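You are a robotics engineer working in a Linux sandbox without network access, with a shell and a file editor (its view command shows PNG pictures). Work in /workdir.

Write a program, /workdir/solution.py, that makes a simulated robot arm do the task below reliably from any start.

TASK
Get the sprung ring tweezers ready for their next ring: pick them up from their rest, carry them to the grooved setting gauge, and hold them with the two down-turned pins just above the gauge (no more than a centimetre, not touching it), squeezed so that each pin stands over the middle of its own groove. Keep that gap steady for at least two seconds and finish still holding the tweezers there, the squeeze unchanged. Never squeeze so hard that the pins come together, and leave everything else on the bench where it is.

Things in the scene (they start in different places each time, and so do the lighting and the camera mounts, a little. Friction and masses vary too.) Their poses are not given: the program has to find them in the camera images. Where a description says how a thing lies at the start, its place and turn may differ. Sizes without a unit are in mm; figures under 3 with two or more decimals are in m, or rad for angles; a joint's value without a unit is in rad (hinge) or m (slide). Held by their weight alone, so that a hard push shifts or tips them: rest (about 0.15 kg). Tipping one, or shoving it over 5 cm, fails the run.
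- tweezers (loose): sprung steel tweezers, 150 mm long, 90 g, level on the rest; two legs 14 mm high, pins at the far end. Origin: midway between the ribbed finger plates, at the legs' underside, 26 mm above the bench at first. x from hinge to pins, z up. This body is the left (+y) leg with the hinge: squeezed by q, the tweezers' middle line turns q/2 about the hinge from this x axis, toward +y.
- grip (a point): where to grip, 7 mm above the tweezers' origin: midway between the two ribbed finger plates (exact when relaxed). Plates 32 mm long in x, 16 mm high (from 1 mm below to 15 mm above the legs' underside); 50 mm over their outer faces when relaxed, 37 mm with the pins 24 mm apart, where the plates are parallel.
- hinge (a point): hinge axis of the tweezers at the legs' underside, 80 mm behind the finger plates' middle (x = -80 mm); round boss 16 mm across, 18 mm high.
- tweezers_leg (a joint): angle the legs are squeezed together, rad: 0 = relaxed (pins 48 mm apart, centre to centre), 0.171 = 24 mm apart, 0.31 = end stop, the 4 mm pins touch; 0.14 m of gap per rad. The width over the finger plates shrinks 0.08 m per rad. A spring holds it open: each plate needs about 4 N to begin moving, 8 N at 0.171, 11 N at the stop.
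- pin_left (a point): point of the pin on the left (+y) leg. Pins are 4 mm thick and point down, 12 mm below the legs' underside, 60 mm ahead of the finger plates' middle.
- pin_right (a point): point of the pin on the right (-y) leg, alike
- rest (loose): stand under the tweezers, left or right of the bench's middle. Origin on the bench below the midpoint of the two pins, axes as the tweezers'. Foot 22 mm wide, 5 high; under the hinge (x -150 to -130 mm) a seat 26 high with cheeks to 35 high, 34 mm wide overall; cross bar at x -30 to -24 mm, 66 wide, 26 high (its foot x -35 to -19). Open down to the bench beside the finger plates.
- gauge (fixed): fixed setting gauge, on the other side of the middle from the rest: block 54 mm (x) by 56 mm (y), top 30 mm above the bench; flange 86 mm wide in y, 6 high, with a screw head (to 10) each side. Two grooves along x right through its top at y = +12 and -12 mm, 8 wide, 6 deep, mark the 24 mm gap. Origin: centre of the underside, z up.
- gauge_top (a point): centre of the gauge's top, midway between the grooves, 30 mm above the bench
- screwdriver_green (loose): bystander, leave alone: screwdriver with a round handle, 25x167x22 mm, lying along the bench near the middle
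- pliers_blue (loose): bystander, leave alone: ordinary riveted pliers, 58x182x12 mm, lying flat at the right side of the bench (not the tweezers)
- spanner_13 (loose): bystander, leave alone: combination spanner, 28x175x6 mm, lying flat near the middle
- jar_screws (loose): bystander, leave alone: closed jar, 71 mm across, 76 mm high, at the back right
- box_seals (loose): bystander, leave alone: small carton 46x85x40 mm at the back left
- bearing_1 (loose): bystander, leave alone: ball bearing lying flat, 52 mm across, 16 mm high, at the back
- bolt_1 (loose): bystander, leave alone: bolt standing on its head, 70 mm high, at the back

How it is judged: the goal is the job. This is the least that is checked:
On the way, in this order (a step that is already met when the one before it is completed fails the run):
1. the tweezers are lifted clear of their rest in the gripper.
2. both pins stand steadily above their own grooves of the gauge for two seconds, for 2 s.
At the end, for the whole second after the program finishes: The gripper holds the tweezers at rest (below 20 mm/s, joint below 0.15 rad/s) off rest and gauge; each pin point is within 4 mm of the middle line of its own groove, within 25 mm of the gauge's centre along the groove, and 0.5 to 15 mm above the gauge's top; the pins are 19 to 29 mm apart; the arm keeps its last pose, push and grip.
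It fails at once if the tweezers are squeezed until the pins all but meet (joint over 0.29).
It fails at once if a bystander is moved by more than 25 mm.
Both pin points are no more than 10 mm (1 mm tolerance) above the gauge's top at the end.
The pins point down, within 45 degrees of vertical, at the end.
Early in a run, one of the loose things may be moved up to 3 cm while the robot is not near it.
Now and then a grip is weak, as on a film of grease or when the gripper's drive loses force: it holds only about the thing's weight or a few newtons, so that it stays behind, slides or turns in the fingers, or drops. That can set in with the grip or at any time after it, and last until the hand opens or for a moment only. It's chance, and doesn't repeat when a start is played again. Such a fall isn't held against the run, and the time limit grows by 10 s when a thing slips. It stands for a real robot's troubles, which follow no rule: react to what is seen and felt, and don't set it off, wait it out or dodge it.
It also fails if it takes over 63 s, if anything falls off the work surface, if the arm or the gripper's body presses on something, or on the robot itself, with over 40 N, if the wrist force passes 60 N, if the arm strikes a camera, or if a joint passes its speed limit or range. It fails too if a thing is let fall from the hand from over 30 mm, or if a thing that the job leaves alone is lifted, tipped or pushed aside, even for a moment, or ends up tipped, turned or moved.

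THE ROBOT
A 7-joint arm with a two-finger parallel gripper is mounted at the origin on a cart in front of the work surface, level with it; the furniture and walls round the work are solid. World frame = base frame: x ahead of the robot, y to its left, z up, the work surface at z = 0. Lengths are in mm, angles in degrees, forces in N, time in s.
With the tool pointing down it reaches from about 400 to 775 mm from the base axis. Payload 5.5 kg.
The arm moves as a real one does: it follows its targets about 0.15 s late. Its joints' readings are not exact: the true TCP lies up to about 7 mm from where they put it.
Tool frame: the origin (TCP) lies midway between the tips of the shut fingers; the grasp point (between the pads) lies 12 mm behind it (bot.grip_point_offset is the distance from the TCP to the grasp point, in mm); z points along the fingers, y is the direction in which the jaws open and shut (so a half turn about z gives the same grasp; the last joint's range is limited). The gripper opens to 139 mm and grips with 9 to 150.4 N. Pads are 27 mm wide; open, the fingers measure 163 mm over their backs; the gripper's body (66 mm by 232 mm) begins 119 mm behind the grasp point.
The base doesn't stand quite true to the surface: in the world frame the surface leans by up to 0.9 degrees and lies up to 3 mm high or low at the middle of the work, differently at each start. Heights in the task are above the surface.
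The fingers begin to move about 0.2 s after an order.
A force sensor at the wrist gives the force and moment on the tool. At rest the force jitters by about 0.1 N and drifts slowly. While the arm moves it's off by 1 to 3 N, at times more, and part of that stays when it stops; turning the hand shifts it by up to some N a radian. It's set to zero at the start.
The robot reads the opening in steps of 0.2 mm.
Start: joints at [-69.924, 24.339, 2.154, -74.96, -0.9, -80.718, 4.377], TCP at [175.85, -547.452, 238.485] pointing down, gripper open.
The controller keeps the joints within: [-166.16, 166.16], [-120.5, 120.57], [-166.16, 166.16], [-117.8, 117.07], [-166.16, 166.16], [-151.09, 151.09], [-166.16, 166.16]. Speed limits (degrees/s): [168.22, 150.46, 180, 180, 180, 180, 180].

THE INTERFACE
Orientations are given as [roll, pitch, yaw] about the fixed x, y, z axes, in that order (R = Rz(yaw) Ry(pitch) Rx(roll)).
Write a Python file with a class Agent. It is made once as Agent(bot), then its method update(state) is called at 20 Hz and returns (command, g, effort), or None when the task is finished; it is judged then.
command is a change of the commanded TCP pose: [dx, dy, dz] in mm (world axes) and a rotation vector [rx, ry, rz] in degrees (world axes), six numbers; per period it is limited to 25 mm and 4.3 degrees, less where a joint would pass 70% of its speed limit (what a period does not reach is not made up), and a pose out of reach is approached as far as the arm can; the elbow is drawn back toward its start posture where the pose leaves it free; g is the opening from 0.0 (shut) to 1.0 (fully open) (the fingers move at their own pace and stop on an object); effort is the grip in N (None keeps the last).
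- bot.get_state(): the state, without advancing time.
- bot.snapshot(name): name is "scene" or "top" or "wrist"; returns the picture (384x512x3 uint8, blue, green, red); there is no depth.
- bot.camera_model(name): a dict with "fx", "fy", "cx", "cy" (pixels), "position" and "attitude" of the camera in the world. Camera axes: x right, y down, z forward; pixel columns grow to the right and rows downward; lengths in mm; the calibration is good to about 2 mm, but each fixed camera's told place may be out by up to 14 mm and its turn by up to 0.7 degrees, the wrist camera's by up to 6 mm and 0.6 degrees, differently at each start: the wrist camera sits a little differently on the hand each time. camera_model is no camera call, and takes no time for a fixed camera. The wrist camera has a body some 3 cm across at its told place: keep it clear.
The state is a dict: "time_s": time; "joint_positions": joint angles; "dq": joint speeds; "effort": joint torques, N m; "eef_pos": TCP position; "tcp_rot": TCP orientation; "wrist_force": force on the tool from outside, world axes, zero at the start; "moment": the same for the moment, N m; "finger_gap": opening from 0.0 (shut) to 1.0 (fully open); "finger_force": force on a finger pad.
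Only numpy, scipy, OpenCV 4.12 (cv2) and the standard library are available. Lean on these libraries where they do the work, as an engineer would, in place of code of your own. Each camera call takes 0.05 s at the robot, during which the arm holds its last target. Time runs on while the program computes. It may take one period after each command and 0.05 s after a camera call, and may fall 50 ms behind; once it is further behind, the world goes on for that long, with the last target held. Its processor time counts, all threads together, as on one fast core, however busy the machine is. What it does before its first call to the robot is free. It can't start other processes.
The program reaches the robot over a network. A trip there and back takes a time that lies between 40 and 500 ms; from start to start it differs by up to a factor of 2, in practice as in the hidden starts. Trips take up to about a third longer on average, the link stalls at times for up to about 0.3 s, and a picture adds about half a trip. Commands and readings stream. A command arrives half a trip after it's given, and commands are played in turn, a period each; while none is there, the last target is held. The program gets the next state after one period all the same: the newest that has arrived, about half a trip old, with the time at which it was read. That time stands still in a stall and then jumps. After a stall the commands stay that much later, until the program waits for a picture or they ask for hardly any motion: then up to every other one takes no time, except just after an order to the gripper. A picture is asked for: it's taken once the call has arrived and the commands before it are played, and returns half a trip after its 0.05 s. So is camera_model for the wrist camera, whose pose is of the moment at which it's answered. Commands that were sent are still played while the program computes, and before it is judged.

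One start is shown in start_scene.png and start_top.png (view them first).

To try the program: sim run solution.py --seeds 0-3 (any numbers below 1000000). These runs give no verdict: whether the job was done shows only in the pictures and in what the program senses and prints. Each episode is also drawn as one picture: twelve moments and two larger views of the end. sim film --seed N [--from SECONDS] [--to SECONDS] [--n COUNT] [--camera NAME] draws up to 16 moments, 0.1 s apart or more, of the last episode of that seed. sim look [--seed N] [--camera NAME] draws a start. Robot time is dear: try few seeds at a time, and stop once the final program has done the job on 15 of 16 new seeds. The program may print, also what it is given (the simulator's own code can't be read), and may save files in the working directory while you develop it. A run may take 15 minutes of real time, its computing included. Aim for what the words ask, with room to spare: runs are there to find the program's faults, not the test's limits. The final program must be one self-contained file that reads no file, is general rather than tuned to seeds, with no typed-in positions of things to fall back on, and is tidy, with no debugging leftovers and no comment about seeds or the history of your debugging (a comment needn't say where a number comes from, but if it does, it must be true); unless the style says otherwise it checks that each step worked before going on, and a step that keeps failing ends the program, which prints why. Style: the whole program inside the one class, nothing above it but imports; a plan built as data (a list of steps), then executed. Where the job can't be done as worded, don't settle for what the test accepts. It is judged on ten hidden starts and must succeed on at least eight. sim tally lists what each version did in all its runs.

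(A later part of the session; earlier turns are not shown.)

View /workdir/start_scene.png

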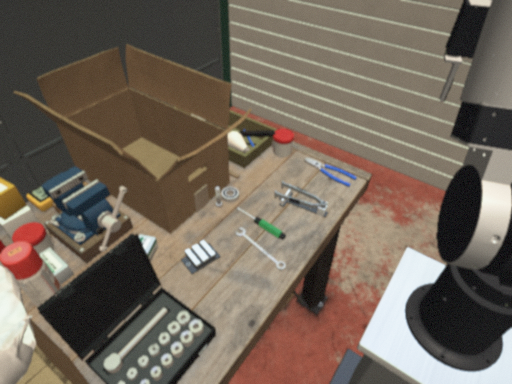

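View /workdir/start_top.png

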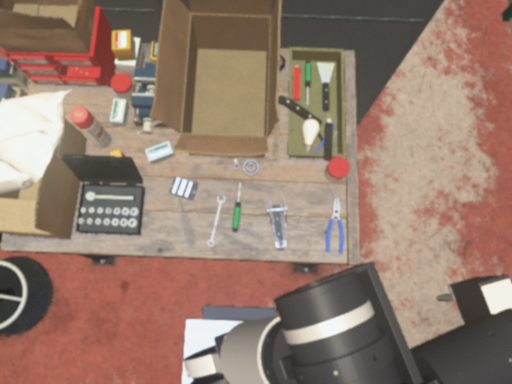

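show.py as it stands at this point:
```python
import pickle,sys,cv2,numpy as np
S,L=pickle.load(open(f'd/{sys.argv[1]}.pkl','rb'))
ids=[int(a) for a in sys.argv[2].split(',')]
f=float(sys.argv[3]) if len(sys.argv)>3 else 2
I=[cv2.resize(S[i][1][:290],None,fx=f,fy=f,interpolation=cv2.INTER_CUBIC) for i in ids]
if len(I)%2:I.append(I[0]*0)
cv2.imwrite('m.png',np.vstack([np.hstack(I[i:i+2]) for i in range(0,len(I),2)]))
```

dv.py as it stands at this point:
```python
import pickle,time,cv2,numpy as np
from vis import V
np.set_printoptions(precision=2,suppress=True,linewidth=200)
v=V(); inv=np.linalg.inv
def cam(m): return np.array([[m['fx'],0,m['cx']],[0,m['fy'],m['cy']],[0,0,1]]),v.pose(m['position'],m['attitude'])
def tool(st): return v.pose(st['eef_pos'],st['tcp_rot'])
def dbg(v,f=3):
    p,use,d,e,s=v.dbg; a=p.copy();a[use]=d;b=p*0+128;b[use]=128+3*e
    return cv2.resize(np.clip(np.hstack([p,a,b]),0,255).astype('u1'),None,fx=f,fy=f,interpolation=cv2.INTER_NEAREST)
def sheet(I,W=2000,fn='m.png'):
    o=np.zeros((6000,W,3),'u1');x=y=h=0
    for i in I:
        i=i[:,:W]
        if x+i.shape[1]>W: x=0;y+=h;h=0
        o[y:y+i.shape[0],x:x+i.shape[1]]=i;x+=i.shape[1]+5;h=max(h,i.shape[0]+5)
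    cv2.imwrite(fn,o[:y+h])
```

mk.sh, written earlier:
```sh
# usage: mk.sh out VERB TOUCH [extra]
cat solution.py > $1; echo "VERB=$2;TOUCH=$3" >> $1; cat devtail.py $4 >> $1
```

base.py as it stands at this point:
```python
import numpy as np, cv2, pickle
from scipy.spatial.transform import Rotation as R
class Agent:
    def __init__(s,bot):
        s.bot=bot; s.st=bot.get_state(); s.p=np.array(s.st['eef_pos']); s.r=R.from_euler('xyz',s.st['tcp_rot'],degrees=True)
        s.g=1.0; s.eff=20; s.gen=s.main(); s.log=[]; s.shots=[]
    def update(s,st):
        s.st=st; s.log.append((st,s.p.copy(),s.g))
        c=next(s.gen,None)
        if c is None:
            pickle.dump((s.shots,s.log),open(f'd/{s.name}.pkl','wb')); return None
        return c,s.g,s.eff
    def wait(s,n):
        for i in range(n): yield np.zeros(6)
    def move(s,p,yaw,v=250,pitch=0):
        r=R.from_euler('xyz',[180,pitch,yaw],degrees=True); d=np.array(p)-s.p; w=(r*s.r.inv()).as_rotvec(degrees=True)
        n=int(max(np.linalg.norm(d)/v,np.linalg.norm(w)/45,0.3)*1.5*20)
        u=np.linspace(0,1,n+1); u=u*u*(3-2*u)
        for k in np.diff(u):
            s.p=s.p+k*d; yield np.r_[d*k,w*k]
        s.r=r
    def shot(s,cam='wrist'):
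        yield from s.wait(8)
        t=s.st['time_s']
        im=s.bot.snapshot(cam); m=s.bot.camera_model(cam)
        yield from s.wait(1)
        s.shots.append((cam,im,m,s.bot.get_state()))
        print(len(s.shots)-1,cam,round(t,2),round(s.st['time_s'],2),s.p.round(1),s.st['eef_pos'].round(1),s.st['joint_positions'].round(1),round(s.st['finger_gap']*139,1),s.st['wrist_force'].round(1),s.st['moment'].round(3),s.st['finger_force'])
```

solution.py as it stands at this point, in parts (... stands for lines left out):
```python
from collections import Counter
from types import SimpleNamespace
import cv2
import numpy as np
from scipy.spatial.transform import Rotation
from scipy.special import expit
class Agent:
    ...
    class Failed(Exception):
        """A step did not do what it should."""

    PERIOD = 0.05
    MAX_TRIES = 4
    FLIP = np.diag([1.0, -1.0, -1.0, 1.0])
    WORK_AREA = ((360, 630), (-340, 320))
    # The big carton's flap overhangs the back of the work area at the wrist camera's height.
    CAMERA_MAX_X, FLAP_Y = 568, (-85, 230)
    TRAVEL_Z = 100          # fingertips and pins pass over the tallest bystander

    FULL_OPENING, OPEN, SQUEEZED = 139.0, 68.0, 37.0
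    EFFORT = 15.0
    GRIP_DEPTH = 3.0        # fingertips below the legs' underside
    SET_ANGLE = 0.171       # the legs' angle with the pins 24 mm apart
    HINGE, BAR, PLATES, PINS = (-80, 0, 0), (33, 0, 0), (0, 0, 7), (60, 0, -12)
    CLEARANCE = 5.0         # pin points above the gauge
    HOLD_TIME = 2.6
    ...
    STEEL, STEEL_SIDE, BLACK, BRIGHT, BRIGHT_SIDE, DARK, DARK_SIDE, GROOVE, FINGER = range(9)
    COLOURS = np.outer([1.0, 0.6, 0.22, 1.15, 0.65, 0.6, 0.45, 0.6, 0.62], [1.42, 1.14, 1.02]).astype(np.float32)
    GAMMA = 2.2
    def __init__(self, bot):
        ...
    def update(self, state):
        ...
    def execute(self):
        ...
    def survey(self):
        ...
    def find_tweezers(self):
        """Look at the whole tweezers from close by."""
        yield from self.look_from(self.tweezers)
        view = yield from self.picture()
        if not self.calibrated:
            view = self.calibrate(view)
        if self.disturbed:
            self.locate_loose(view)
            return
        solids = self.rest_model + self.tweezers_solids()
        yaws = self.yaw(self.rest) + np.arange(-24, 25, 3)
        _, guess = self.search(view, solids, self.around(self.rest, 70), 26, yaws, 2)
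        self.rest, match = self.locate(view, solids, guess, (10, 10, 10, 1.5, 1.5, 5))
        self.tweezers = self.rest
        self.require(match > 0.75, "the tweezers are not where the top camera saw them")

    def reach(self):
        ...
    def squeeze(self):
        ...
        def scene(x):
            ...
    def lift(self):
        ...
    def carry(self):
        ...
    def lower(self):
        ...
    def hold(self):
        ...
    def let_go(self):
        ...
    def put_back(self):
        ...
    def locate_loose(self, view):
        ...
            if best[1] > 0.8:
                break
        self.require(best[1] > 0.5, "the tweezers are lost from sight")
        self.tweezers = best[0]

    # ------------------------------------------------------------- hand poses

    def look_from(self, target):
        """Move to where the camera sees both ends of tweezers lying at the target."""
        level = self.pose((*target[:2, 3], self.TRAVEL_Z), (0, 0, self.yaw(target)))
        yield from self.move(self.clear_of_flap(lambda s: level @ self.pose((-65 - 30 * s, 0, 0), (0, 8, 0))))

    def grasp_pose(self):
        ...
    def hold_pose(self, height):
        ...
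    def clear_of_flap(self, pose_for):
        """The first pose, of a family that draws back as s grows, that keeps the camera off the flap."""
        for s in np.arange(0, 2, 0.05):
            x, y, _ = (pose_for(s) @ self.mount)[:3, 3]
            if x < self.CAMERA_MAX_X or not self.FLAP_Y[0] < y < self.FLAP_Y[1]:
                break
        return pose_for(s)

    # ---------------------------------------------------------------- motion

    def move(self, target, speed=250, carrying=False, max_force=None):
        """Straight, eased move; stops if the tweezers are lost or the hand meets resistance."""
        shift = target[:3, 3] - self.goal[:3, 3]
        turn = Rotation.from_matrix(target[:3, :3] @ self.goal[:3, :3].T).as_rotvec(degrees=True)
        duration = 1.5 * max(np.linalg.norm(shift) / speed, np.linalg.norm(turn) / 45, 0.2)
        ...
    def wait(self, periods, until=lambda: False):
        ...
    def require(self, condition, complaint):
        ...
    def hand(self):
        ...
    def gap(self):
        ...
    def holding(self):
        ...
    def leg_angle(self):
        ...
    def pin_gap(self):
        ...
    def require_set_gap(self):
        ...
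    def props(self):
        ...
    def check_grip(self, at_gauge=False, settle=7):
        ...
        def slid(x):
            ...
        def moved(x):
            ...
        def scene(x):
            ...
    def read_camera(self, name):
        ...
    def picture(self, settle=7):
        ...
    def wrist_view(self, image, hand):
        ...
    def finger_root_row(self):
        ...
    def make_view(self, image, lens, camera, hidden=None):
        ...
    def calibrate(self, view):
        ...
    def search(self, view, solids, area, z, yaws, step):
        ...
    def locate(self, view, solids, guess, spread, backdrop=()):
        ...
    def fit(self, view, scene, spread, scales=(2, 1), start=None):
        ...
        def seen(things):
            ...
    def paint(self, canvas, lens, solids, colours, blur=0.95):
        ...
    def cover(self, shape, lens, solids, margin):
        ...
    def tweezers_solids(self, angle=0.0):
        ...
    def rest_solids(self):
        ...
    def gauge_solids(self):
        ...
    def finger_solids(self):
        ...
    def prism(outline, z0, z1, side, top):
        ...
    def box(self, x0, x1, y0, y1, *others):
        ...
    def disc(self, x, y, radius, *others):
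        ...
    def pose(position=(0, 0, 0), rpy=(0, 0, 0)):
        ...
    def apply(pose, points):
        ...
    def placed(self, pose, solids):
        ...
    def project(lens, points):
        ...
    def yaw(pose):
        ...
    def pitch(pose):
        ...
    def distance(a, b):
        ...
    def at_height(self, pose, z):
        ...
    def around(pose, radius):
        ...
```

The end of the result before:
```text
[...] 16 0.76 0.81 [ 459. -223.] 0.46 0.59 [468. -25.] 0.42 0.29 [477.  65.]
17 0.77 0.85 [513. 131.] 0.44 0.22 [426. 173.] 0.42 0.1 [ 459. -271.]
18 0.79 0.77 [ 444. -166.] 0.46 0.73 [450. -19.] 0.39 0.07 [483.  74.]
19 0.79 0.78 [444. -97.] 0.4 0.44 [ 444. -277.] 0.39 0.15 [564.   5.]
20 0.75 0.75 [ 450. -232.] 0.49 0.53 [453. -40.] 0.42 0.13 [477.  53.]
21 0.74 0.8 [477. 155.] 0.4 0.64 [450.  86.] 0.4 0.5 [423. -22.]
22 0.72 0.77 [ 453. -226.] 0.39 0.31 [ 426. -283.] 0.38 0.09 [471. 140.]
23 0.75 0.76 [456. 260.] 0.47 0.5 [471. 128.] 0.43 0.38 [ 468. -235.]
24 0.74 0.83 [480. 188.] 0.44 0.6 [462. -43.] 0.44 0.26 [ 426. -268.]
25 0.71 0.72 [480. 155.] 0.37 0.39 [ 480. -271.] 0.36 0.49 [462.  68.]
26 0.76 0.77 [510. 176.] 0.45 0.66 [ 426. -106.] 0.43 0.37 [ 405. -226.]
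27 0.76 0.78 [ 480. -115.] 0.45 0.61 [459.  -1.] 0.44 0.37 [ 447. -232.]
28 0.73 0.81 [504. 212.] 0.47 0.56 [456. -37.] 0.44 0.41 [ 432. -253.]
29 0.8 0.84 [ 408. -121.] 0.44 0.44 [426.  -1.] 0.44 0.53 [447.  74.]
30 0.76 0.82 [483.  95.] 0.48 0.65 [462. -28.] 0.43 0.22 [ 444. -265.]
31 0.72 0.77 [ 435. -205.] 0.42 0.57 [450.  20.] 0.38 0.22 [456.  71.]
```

```bash
cd /workdir; python3 - <<'E'
s=open('solution.py').read()
s=s.replace("""    # The big carton's flap overhangs the back of the work area at the wrist camera's height.
    CAMERA_MAX_X, FLAP_Y = 568, (-85, 230)
""","""    # Furniture at the back of the work area: the big carton's flap overhangs it at the height of
    # the wrist camera, and the socket case's open lid reaches up to the gripper's body.
    FLAP_X, FLAP_Y = 568, (-85, 230)
    LID_X, LID_Y = 570, 322
""")
a=s.index("    def look_from");b=s.index("    # ---------------------------------------------------------------- motion")
s=s[:a]+'''    def look_pose(self):
        """Where the camera sees both ends of the tweezers."""
        level = self.pose((*self.tweezers[:2, 3], self.TRAVEL_Z), (0, 0, self.yaw(self.tweezers)))
        return self.first_clear(level @ self.pose((-back, 0, 0), (0, 8, 0)) for back in range(65, 130, 5))

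    def grasp_pose(self):
        roll = Rotation.from_matrix(self.tweezers[:3, :3]).as_euler("xyz", degrees=True)[0]
        plates = self.pose(self.apply(self.tweezers, self.PLATES), (0, 0, self.yaw(self.tweezers)))
        tips = self.pose((0, 0, -self.PLATES[2] - self.GRIP_DEPTH))
        return self.first_clear(plates @ self.pose(rpy=(roll, -lean, 0)) @ tips for lean in np.arange(0, 14, 0.5))

    def hold_pose(self, height):
        """Pins at this height over the grooves: centred, level and square unless furniture is in the way."""
        hand = self.pose(-np.array(self.PINS)) @ np.linalg.inv(self.held)
        return self.first_clear(self.gauge @ self.pose((-min(12 * s, 14), 0, height), (0, lean * s, turn * s)) @ hand
                                for s in np.arange(0, 1.7, 0.05) for lean, turn in ((0, 8), (-6, 0)))

    def first_clear(self, poses):
        """The first of these hand poses that keeps off the furniture."""
        for pose in poses:
            x, y, _ = (pose @ self.mount)[:3, 3]
            corner_x, corner_y, _ = self.apply(pose, (33, 116, 131))
            at_flap = x > self.FLAP_X and self.FLAP_Y[0] < y < self.FLAP_Y[1]
            at_lid = corner_x > self.LID_X and corner_y > self.LID_Y
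            if not at_flap and not at_lid:
                return pose
        raise self.Failed("there is no room for the hand")

'''+s[b:]
s=s.replace("yield from self.look_from(self.tweezers)","yield from self.move(self.look_pose())")
open('solution.py','w').write(s)
E
sh mk.sh dev.py 0 1; sim run dev.py --seeds 14,13,29,26,12,0,30,3
```

```text
seed 14: ran (21.25 s, 1.0 s of it while the program computed)
  peaks (forces smoothed over 0.04 s; joint_speed as a share of its limit): {'wrist_N': 27.18, 'joint_speed': 0.27}
  printed:
    Holding: pins 23.9 mm apart, 5.5 mm above the gauge, +0.3 mm across and -3.2 mm along the grooves.
    end t 18.2 rest [530.18 -58.88  23.19   0.22   0.05  16.81] gauge [598.92 250.34  24.15   0.08   0.4   10.16] held [-4.18 -0.05  3.39 -0.03  9.82 -0.32] cam [567.77 227.07 285.97]
    TOUCH true 0.2 est 5.5
    tag 82304_8394 minmatch [('S', 0.81), ('S', 0.88), ('fi', 0.9900000095367432), ('S', 0.78), ('fi', 0.9800000190734863), ('re', 0.9900000095367432), ('sq', 0.9800000190734863), ('li', 0.9800000190734863), ('ca', 0.9399999976158142), ('S', 0.89), ('ca', 0.9900000095367432), ('lo', 0.9800000190734863), ('ho', 0.9800000190734863), ('ho', 0.9800000190734863)]
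seed 13: ran (46.33 s, 3.13 s of it while the program computed)
  peaks (forces smoothed over 0.04 s; joint_speed as a share of its limit): {'wrist_N': 7.31, 'joint_speed': 0.2}
  printed:
    10.2 s: step 'carry' failed: there is no room for the hand
    21.9 s: step 'carry' failed: there is no room for the hand
    33.4 s: step 'carry' failed: there is no room for the hand
    44.9 s: step 'carry' failed: there is no room for the hand
    Giving up: step 'carry' keeps failing.
    end t 44.9 rest [460.   -99.56  23.81  -0.09   0.8  -10.71] gauge [594. 200.  30.   0.   0. -25.] held [-2.66  0.01  1.75  0.01  0.78 -0.16] cam [ 527.48 -127.27  337.98]
    tag 82214_8394 minmatch [('S', 0.78), ('S', 0.89), ('fi', 0.9900000095367432), ('S', 0.78), ('fi', 0.9800000190734863), ('re', 0.9900000095367432), ('sq', 0.9900000095367432), ('li', 0.9900000095367432), ('S', 0.36), ('S', 0.45), ('S', 0.52), ('fi', 0.949999988079071), ('re', 0.9900000095367432), ('sq', 0.9900000095367432)]
seed 29: ran (22.76 s, 1.0 s of it while the program computed)
  peaks (forces smoothed over 0.04 s; joint_speed as a share of its limit): {'wrist_N': 3.64, 'joint_speed': 0.16}
  printed:
    Holding: pins 23.8 mm apart, 5.3 mm above the gauge, +0.4 mm across and -0.1 mm along the grooves.
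    end t 17.2 rest [ 455.79 -125.49   26.17   -0.48    0.62   -3.02] gauge [549.54 192.75  24.13  -0.72   0.36   7.98] held [-2.74 -0.02  3.08  0.01  1.26 -0.02] cam [563.58 180.21 277.77]
    TOUCH true 5.7 est 5.3
    tag 82130_8394 minmatch [('S', 0.81), ('S', 0.9), ('fi', 0.9900000095367432), ('S', 0.74), ('fi', 0.9900000095367432), ('re', 0.9900000095367432), ('sq', 0.9900000095367432), ('li', 0.9900000095367432), ('ca', 0.9900000095367432), ('S', 0.89), ('ca', 1.0), ('lo', 0.9900000095367432), ('ho', 0.9900000095367432), ('ho', 0.9900000095367432)]
seed 26: ran (24.78 s, 1.18 s of it while the program computed)
  peaks (forces smoothed over 0.04 s; joint_speed as a share of its limit): {'wrist_N': 3.62, 'joint_speed': 0.3}
  printed:
    Holding: pins 23.7 mm apart, 5.9 mm above the gauge, +0.1 mm across and +0.3 mm along the grooves.
    end t 19.0 rest [529.27 169.73  19.31  -0.08   1.12   9.74] gauge [ 611.64 -103.42   23.23   -0.1     0.3   -15.29] held [-4.01 -0.13  2.81  0.04 10.67  0.18] cam [ 581.17 -115.46  287.23]
    TOUCH true 6.4 est 5.9
    tag 82497_8394 minmatch [('S', 0.77), ('S', 0.88), ('fi', 0.9800000190734863), ('S', 0.79), ('fi', 0.9800000190734863), ('re', 0.9900000095367432), ('sq', 0.9800000190734863), ('li', 0.9800000190734863), ('ca', 0.9599999785423279), ('S', 0.85), ('ca', 0.9900000095367432), ('lo', 0.9700000286102295), ('ho', 0.9700000286102295), ('ho', 0.9700000286102295)]
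seed 12: ran (25.47 s, 1.07 s of it while the program computed)
  peaks (forces smoothed over 0.04 s; joint_speed as a share of its limit): {'wrist_N': 3.65, 'joint_speed': 0.34}
  printed:
    Holding: pins 23.9 mm apart, 5.1 mm above the gauge, +0.2 mm across and -0.2 mm along the grooves.
    end t 20.4 rest [459.68 259.12  21.69  -0.36   0.01 -15.8 ] gauge [ 495.   -124.91   28.01    0.05    0.1    11.71] held [-1.91 -0.27  3.62  0.01  0.57  0.07] cam [ 506.82 -142.34  278.6 ]
    TOUCH true 4.9 est 5.1
    tag 82266_8528 minmatch [('S', 0.73), ('S', 0.89), ('fi', 0.9900000095367432), ('S', 0.77), ('fi', 0.9800000190734863), ('re', 0.9900000095367432), ('sq', 0.9900000095367432), ('li', 0.9900000095367432), ('ca', 0.9900000095367432), ('S', 0.88), ('ca', 1.0), ('lo', 0.9800000190734863), ('ho', 0.9800000190734863), ('ho', 0.9800000190734863)]
seed 0: ran (24.44 s, 1.14 s of it while the program computed)
  peaks (forces smoothed over 0.04 s; joint_speed as a share of its limit): {'wrist_N': 3.43, 'joint_speed': 0.3}
  printed:
    Holding: pins 23.8 mm apart, 5.7 mm above the gauge, -0.0 mm across and +0.0 mm along the grooves.
    end t 19.3 rest [502.76 118.48  26.06   0.5    0.77 -21.56] gauge [ 572.16 -159.22   26.73    1.5     0.31   11.  ] held [-2.46  0.    4.36  0.01  1.91  0.27] cam [ 585.55 -181.32  279.39]
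    TOUCH true 4.9 est 5.7
    tag 82320_8540 minmatch [('S', 0.78), ('S', 0.89), ('fi', 0.9900000095367432), ('S', 0.77), ('fi', 0.9800000190734863), ('re', 0.9900000095367432), ('sq', 0.9800000190734863), ('li', 0.9900000095367432), ('ca', 0.9800000190734863), ('S', 0.89), ('ca', 1.0), ('lo', 0.9700000286102295), ('ho', 0.9700000286102295), ('ho', 0.9700000286102295)]
seed 30: stopped at 15.53 s: the arm or the gripper's body pressed on something with over 40 N (gripper body/arm wrist3 on carton_open_c1) (15.53 s, 0.86 s of it while the program computed)
  peaks (forces smoothed over 0.04 s; joint_speed as a share of its limit): {'wrist_N': 42.62, 'joint_speed': 0.18}
seed 3: ran (23.51 s, 1.06 s of it while the program computed)
  peaks (forces smoothed over 0.04 s; joint_speed as a share of its limit): {'wrist_N': 3.81, 'joint_speed': 0.25}
  printed:
    Holding: pins 24.0 mm apart, 5.7 mm above the gauge, -0.1 mm across and -0.2 mm along the grooves.
    end t 17.6 rest [ 498.8  -226.77   18.22    0.75   -0.16    4.12] gauge [555.41  68.94  22.94   0.52  -0.06 -15.3 ] held [-2.79  0.02  2.78  0.01  1.37  0.05] cam [556.88  46.68 275.46]
    TOUCH true 6.5 est 5.7
    tag 82243_8629 minmatch [('S', 0.79), ('S', 0.91), ('fi', 0.9800000190734863), ('S', 0.75), ('fi', 0.9800000190734863), ('re', 0.9900000095367432), ('sq', 0.9800000190734863), ('li', 0.9800000190734863), ('ca', 0.9800000190734863), ('S', 0.9), ('ca', 1.0), ('lo', 0.9800000190734863), ('ho', 0.9800000190734863), ('ho', 0.9800000190734863)]
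seed 0 drawn, picture: /workdir/pics/film_14_0.png
seed 3 drawn, picture: /workdir/pics/film_14_3.png
seed 12 drawn, picture: /workdir/pics/film_14_12.png
seed 13 drawn, picture: /workdir/pics/film_14_13.png
seed 14 drawn, picture: /workdir/pics/film_14_14.png
seed 26 drawn, picture: /workdir/pics/film_14_26.png
seed 29 drawn, picture: /workdir/pics/film_14_29.png
seed 30 drawn, picture: /workdir/pics/film_14_30.png
8 run
```

View /workdir/pics/film_14_30.png

View /workdir/pics/film_14_14.png

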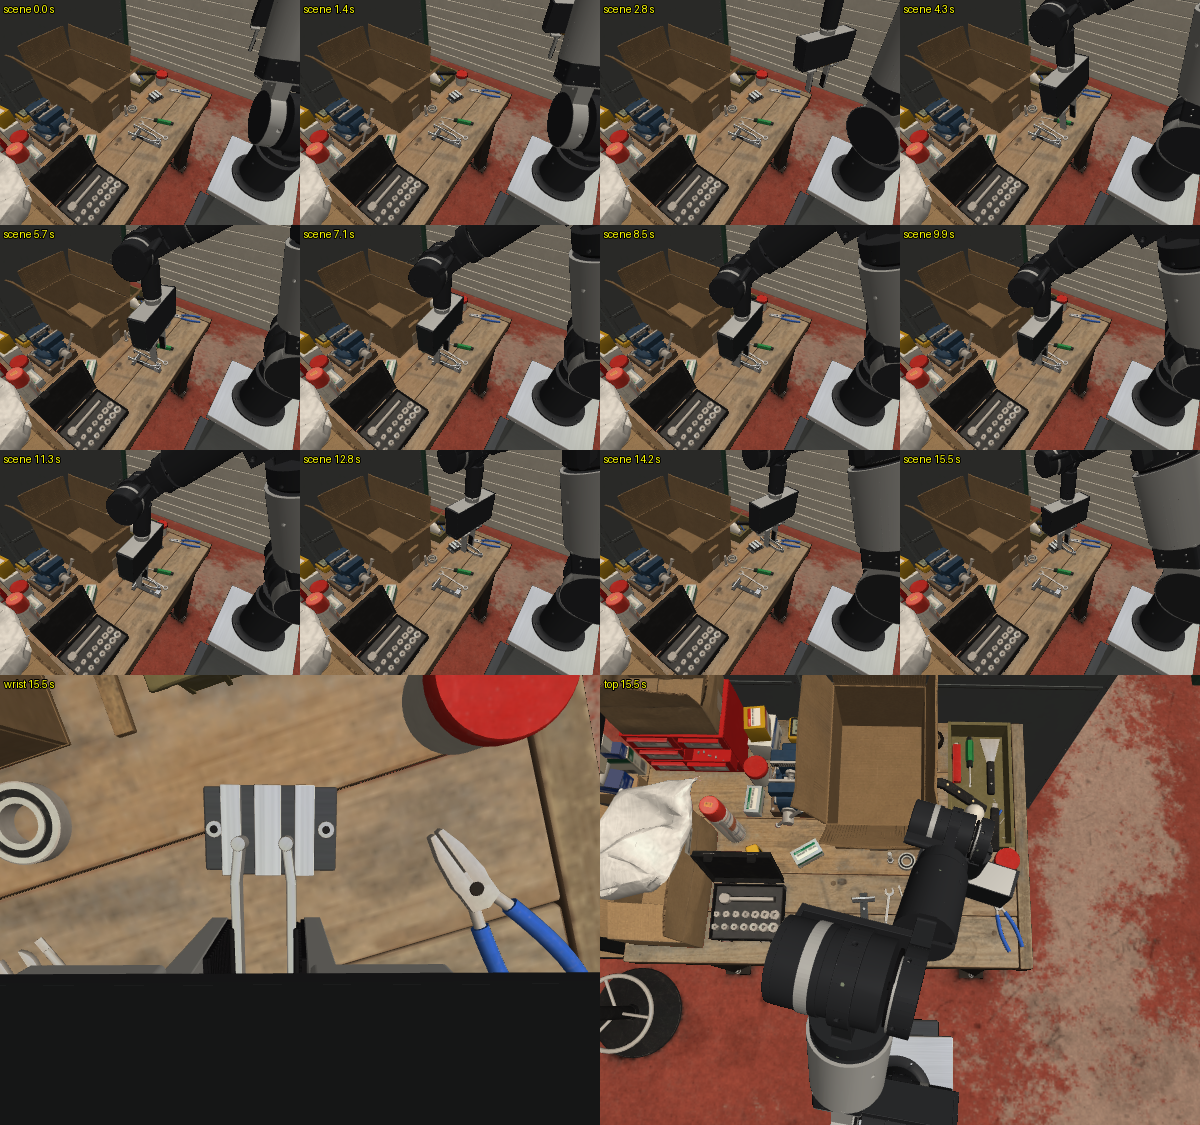

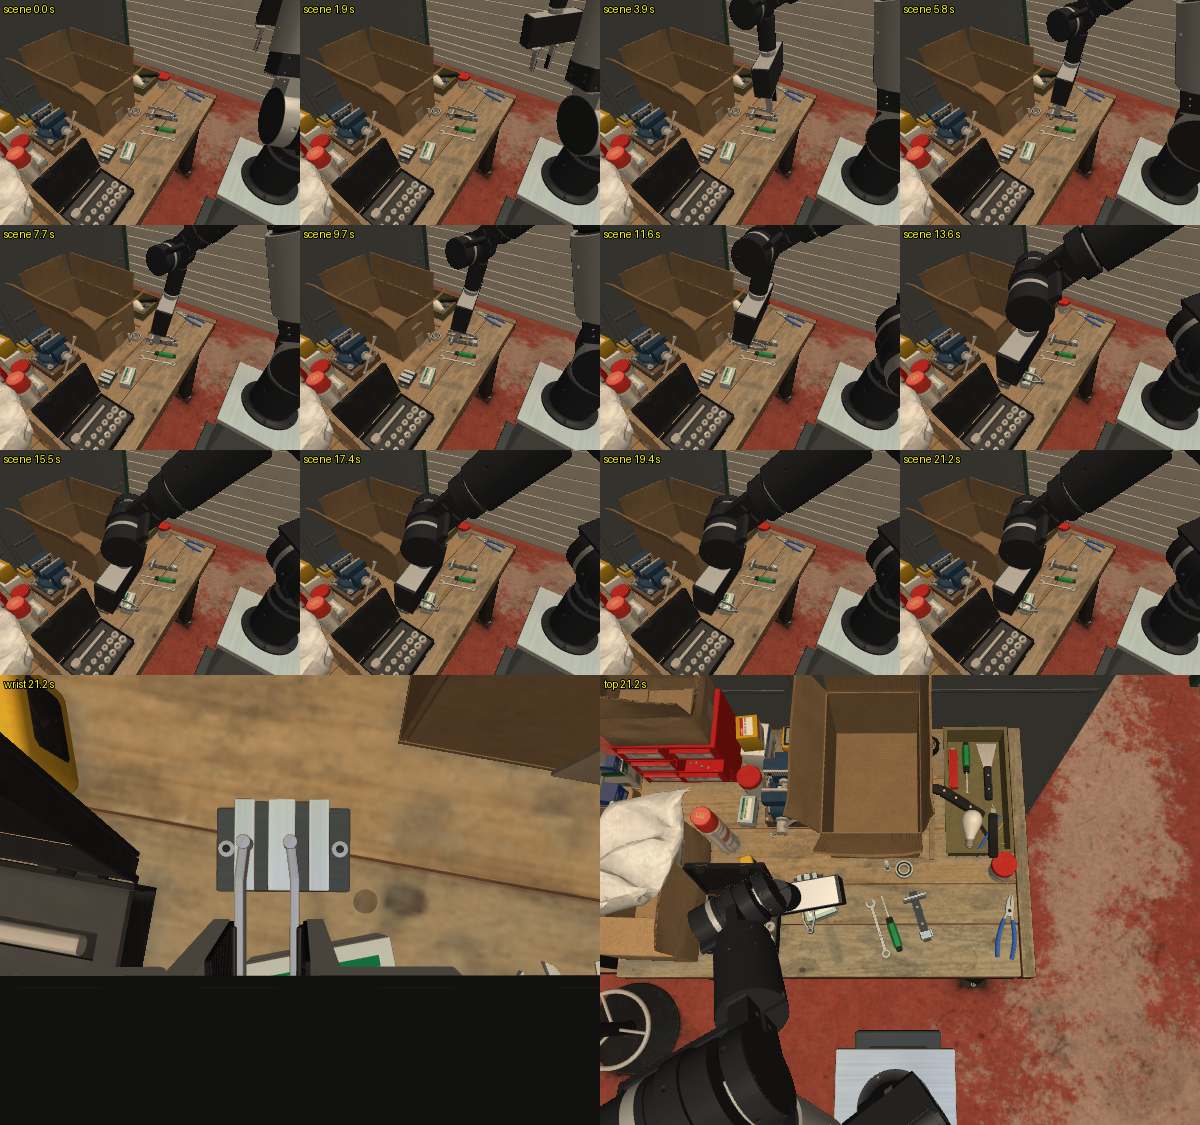

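```bash
cd /workdir; sed 's/def move(s,p,yaw,v=250,pitch=0)/def move(s,p,yaw,v=350,pitch=0,roll=0)/; s/\[180,pitch,yaw\]/[180+roll,pitch,yaw]/' base.py > p4.py; cat >> p4.py <<'E'
    name='p4'
    def main(s):
        for p in [(480,-120,300),(470,60,230),(480,250,300),(470,300,180)]:
            yield from s.move(p,0,pitch=-8); yield from s.shot()
        yield from s.move((480,0,130),0); yield from s.shot('scene'); yield from s.shot('top')
E
sim run p4.py --seeds 1; python3 show.py p4 0,1,2,3,4,5
cat > t9.py <<'E'
from dv import *
import glob
from scipy.optimize import least_squares
D=[]
for n in ('p1','p2','p3','p4'):
    D+=[l[0] for l in pickle.load(open(f'd/{n}.pkl','rb'))[1][::5]]
T=np.array([tool(s) for s in D]);q=np.radians([s['joint_positions'][3] for s in D])
def f(x):
    w=T[:,:3,3]-x[0]*T[:,:3,2]-[0,0,x[1]];return np.linalg.norm(w,axis=1)-np.sqrt(x[2]+x[3]*np.cos(q))
r=least_squares(f,[400,360,340000,330000]);print(r.x,np.abs(r.fun).max(),[np.sqrt(r.x[2]+r.x[3]*np.cos(np.radians(a))) for a in (117.8,115,113)])
E
python3 t9.py
```

View /workdir/m.png

```text
seed 1: ran (11.59 s)
  peaks (forces smoothed over 0.04 s; joint_speed as a share of its limit): {'wrist_N': 3.51, 'joint_speed': 0.28}
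  printed:
    0 wrist 2.76 3.12 [ 480. -120.  300.] [ 479.9 -120.3  300.3] [-22.5   3.8  12.4 -92.8   0.6 -75.6 -10.2] 138.9 [1.3 6.6 0.6] [0.01  0.329 0.1  ] 0.0
    1 wrist 4.31 4.64 [470.  60. 230.] [469.8  59.7 230.2] [   1.7    2.9   12.7 -105.1   -2.9  -64.3   15.4] 138.9 [1.4 6.4 0.7] [0.016 0.328 0.117] 0.0
    2 wrist 5.91 6.27 [480. 250. 300.] [480.  249.7 300.3] [ 22.3   9.6  15.8 -87.1  -7.7 -77.4  39.1] 138.9 [0.9 6.6 0.7] [0.024 0.332 0.104] 0.0
    3 wrist 7.22 7.58 [470. 300. 180.] [470.1 299.9 181.1] [ 32.9  16.5   9.8 -96.8  -9.3 -61.2  46.2] 138.9 [0.9 6.4 0.9] [0.002 0.324 0.104] 0.0
    4 scene 9.29 9.53 [480.   0. 130.] [4.802e+02 4.000e-01 1.309e+02] [   7.1   19.    -3.4 -100.5    1.3  -60.4    3.2] 138.9 [1.9 6.5 0.2] [0.024 0.012 0.112] 0.0
    5 top 9.94 10.18 [480.   0. 130.] [ 4.799e+02 -1.000e-01  1.304e+02] [   7.3   19.1   -3.7 -100.5    1.4  -60.5    3.1] 138.9 [1.8 6.5 0.3] [ 0.052 -0.005  0.127] 0.0
seed 1 drawn, picture: /workdir/pics/film_15_1.png
1 run
[   405.44    354.75 331426.88 308410.11] 22.1499082112976 [np.float64(433.1149050609387), np.float64(448.42739830516905), np.float64(459.26184895110566)]
```

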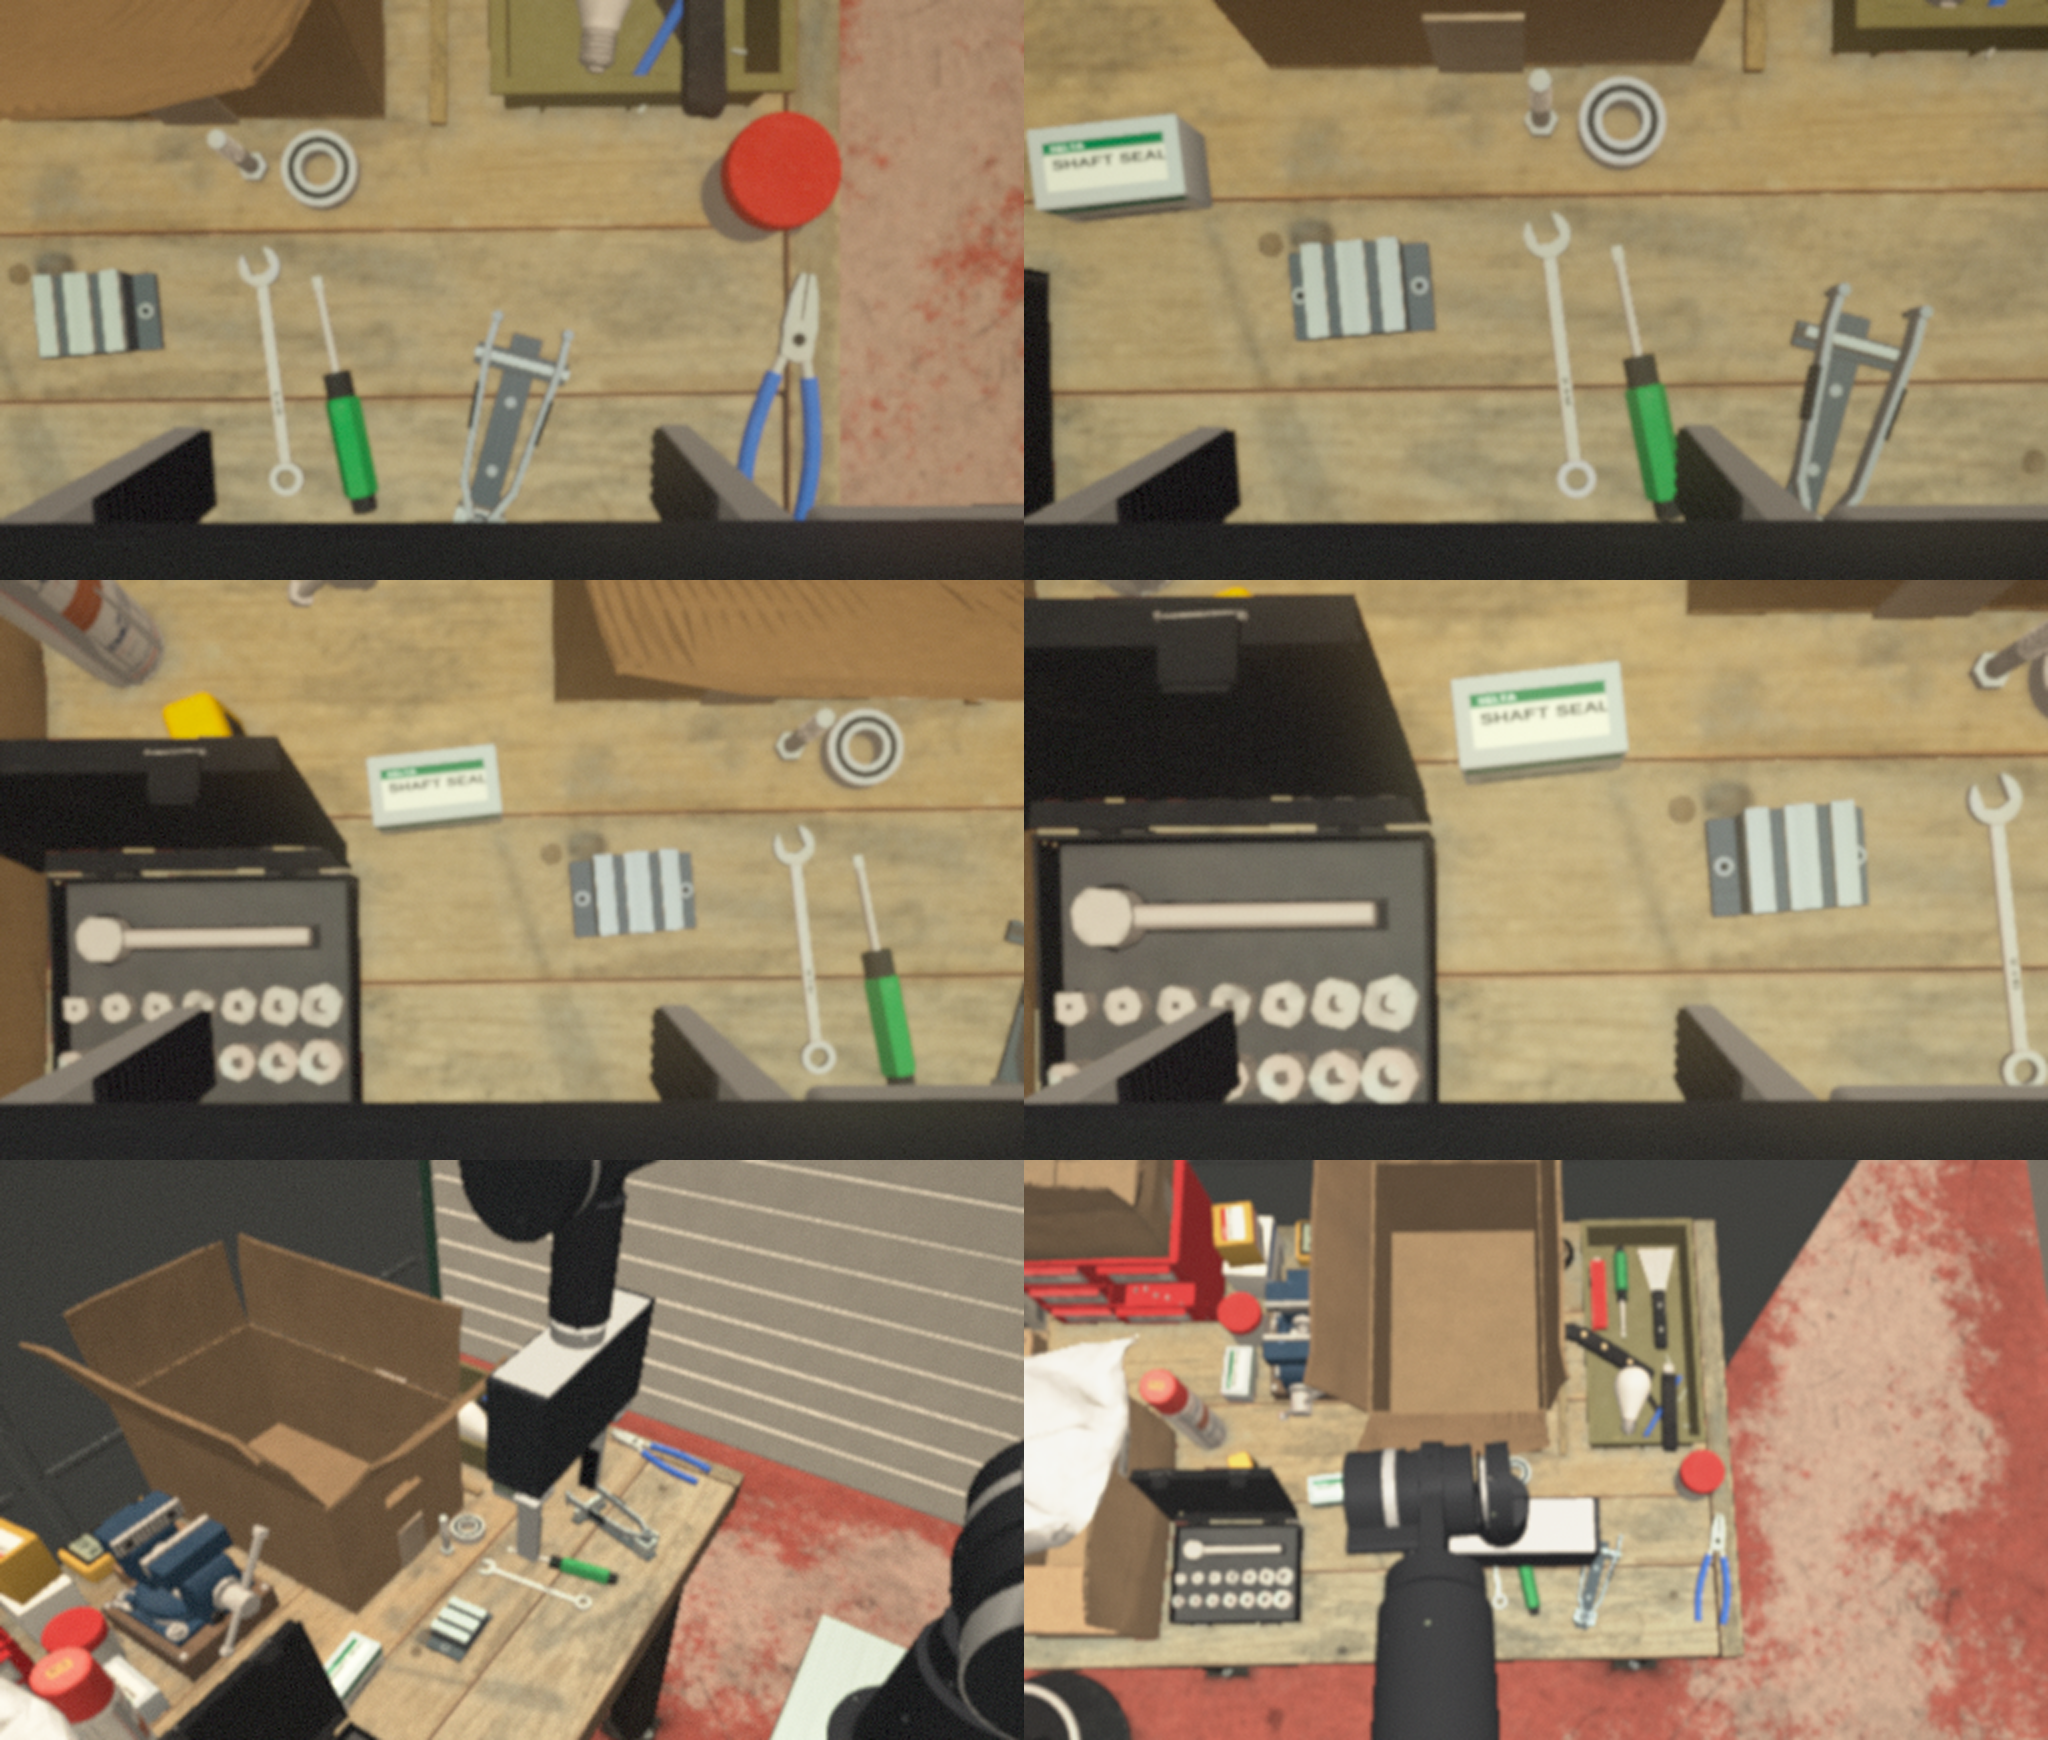

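```bash
cd /workdir; cat > t10.py <<'E'
from dv import *
S=pickle.load(open('d/p4.pkl','rb'))[0]
def ray(i,u,w):
    K,C=cam(S[i][2])
    if S[i][0]=='wrist':
        T=tool(S[i][3]);C=T@inv(inv(C)@T@v.pose((-3.6,-3.35,-2.6)))
    u=(u-1024*(i%2))/2;w=(w-580*(i//2))/2
    d=C[:3,:3]@inv(K)@[u,w,1];return C[:3,3],d/np.linalg.norm(d)
def tri(*o):
    A=0;b=0
    for a in o:
        p,d=ray(*a);P=np.eye(3)-np.outer(d,d);A=A+P;b=b+P@p
    x=np.linalg.solve(A,b);return x,[round(np.linalg.norm(np.cross(x-ray(*a)[0],ray(*a)[1])),1) for a in o]
print('flapR',tri((0,255,87),(4,487,1380),(5,1549,1447)))
print('flapL',tri((2,617,672),(4,368,1465),(5,1360,1447)),tri((2,617,672),(5,1360,1447)))
print('lid',tri((2,277,737),(3,1354,596)),tri((2,277,737),(3,1354,596),(4,298,1622)))
print('lidlow',tri((2,348,850),(3,1425,800)))
print('casefront',tri((2,358,880),(3,1433,840)))
for u,w in((487,1378),(547,1399),(654,1298)):
    p,d=ray(4,u,w)
    print([ (p+d*(z+131-p[2])/d[2]) for z in (215,225,235)])
for u,w in((1598,1498),(1598,1552),(1450,1552)):
    p,d=ray(5,u,w)
    print([ (p+d*(z+131-p[2])/d[2]) for z in (215,225,235)])
for i,u,w in((0,100,116),(0,0,118),(2,900,697),(2,720,690)):
    p,d=ray(i,u,w);print([ (p+d*(z-p[2])/d[2]) for z in (280,290)])
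E
python3 t10.py
cat > t9.py <<'E'
from dv import *
import glob
from scipy.optimize import least_squares
D=[]
for n in ('p1','p2','p3','p4'):
    D+=[l[0] for l in pickle.load(open(f'd/{n}.pkl','rb'))[1][::5]]
for f in glob.glob('d/8*.pkl'): D+=[l[1] for l in pickle.load(open(f,'rb'))[1][::10]]
T=np.array([tool(s) for s in D]);Q=np.array([s['joint_positions'] for s in D]);q=np.radians(Q[:,3])
ok=(Q[:,3]<-95)&(T[:,2,3]<130);T=T[ok];q=q[ok];Q=Q[ok]
def f(x):
    w=T[:,:3,3]-x[0]*T[:,:3,2]-[0,0,x[1]];return np.linalg.norm(w,axis=1)-(x[2]+x[3]*(Q[:,3]+115))
r=least_squares(f,[400,360,450,5]);print(r.x,np.abs(r.fun).max(),r.fun.std(),Q[:,3].min())
E
python3 t9.py
```

```text
flapR (array([616.4 , -50.33, 253.88]), [np.float64(1.7), np.float64(12.7), np.float64(11.0)])
flapL (array([599.11, 193.94, 301.72]), [np.float64(2.8), np.float64(5.3), np.float64(3.0)]) (array([595.42, 192.2 , 306.43]), [np.float64(0.7), np.float64(0.7)])
lid (array([603.03, 326.1 , 201.02]), [np.float64(0.4), np.float64(0.4)]) (array([604.38, 327.36, 194.09]), [np.float64(0.4), np.float64(1.7), np.float64(2.0)])
lidlow (array([569.91, 325.39,  51.87]), [np.float64(1.1), np.float64(1.1)])
casefront (array([553.34, 324.43,  26.07]), [np.float64(1.8), np.float64(1.8)])
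[array([552.51,  62.32, 346.  ]), array([543.77,  74.87, 356.  ]), array([535.03,  87.42, 366.  ])]
[array([482.45,  60.52, 346.  ]), array([475.48,  73.12, 356.  ]), array([468.5 ,  85.71, 366.  ])]
[array([ 480.68, -186.27,  346.  ]), array([ 473.75, -167.44,  356.  ]), array([ 466.82, -148.62,  366.  ])]
[array([ 512.24, -108.45,  346.  ]), array([ 509.93, -107.39,  356.  ]), array([ 507.61, -106.33,  366.  ])]
[array([ 445.09, -106.05,  346.  ]), array([ 443.45, -105.01,  356.  ]), array([ 441.82, -103.97,  366.  ])]
[array([448.48,  73.56, 346.  ]), array([446.81,  72.78, 356.  ]), array([445.14,  72.  , 366.  ])]
[array([596.65,  -7.23, 280.  ]), array([593.69, -12.31, 290.  ])]
[array([596.02,  26.46, 280.  ]), array([593.08,  20.11, 290.  ])]
[array([596.35,  92.95, 280.  ]), array([593.41,  97.97, 290.  ])]
[array([598.78, 153.65, 280.  ]), array([595.74, 156.4 , 290.  ])]
[375.09 272.52 455.02   5.85] 25.567769922485866 8.201514988144684 -113.24232387036834
```

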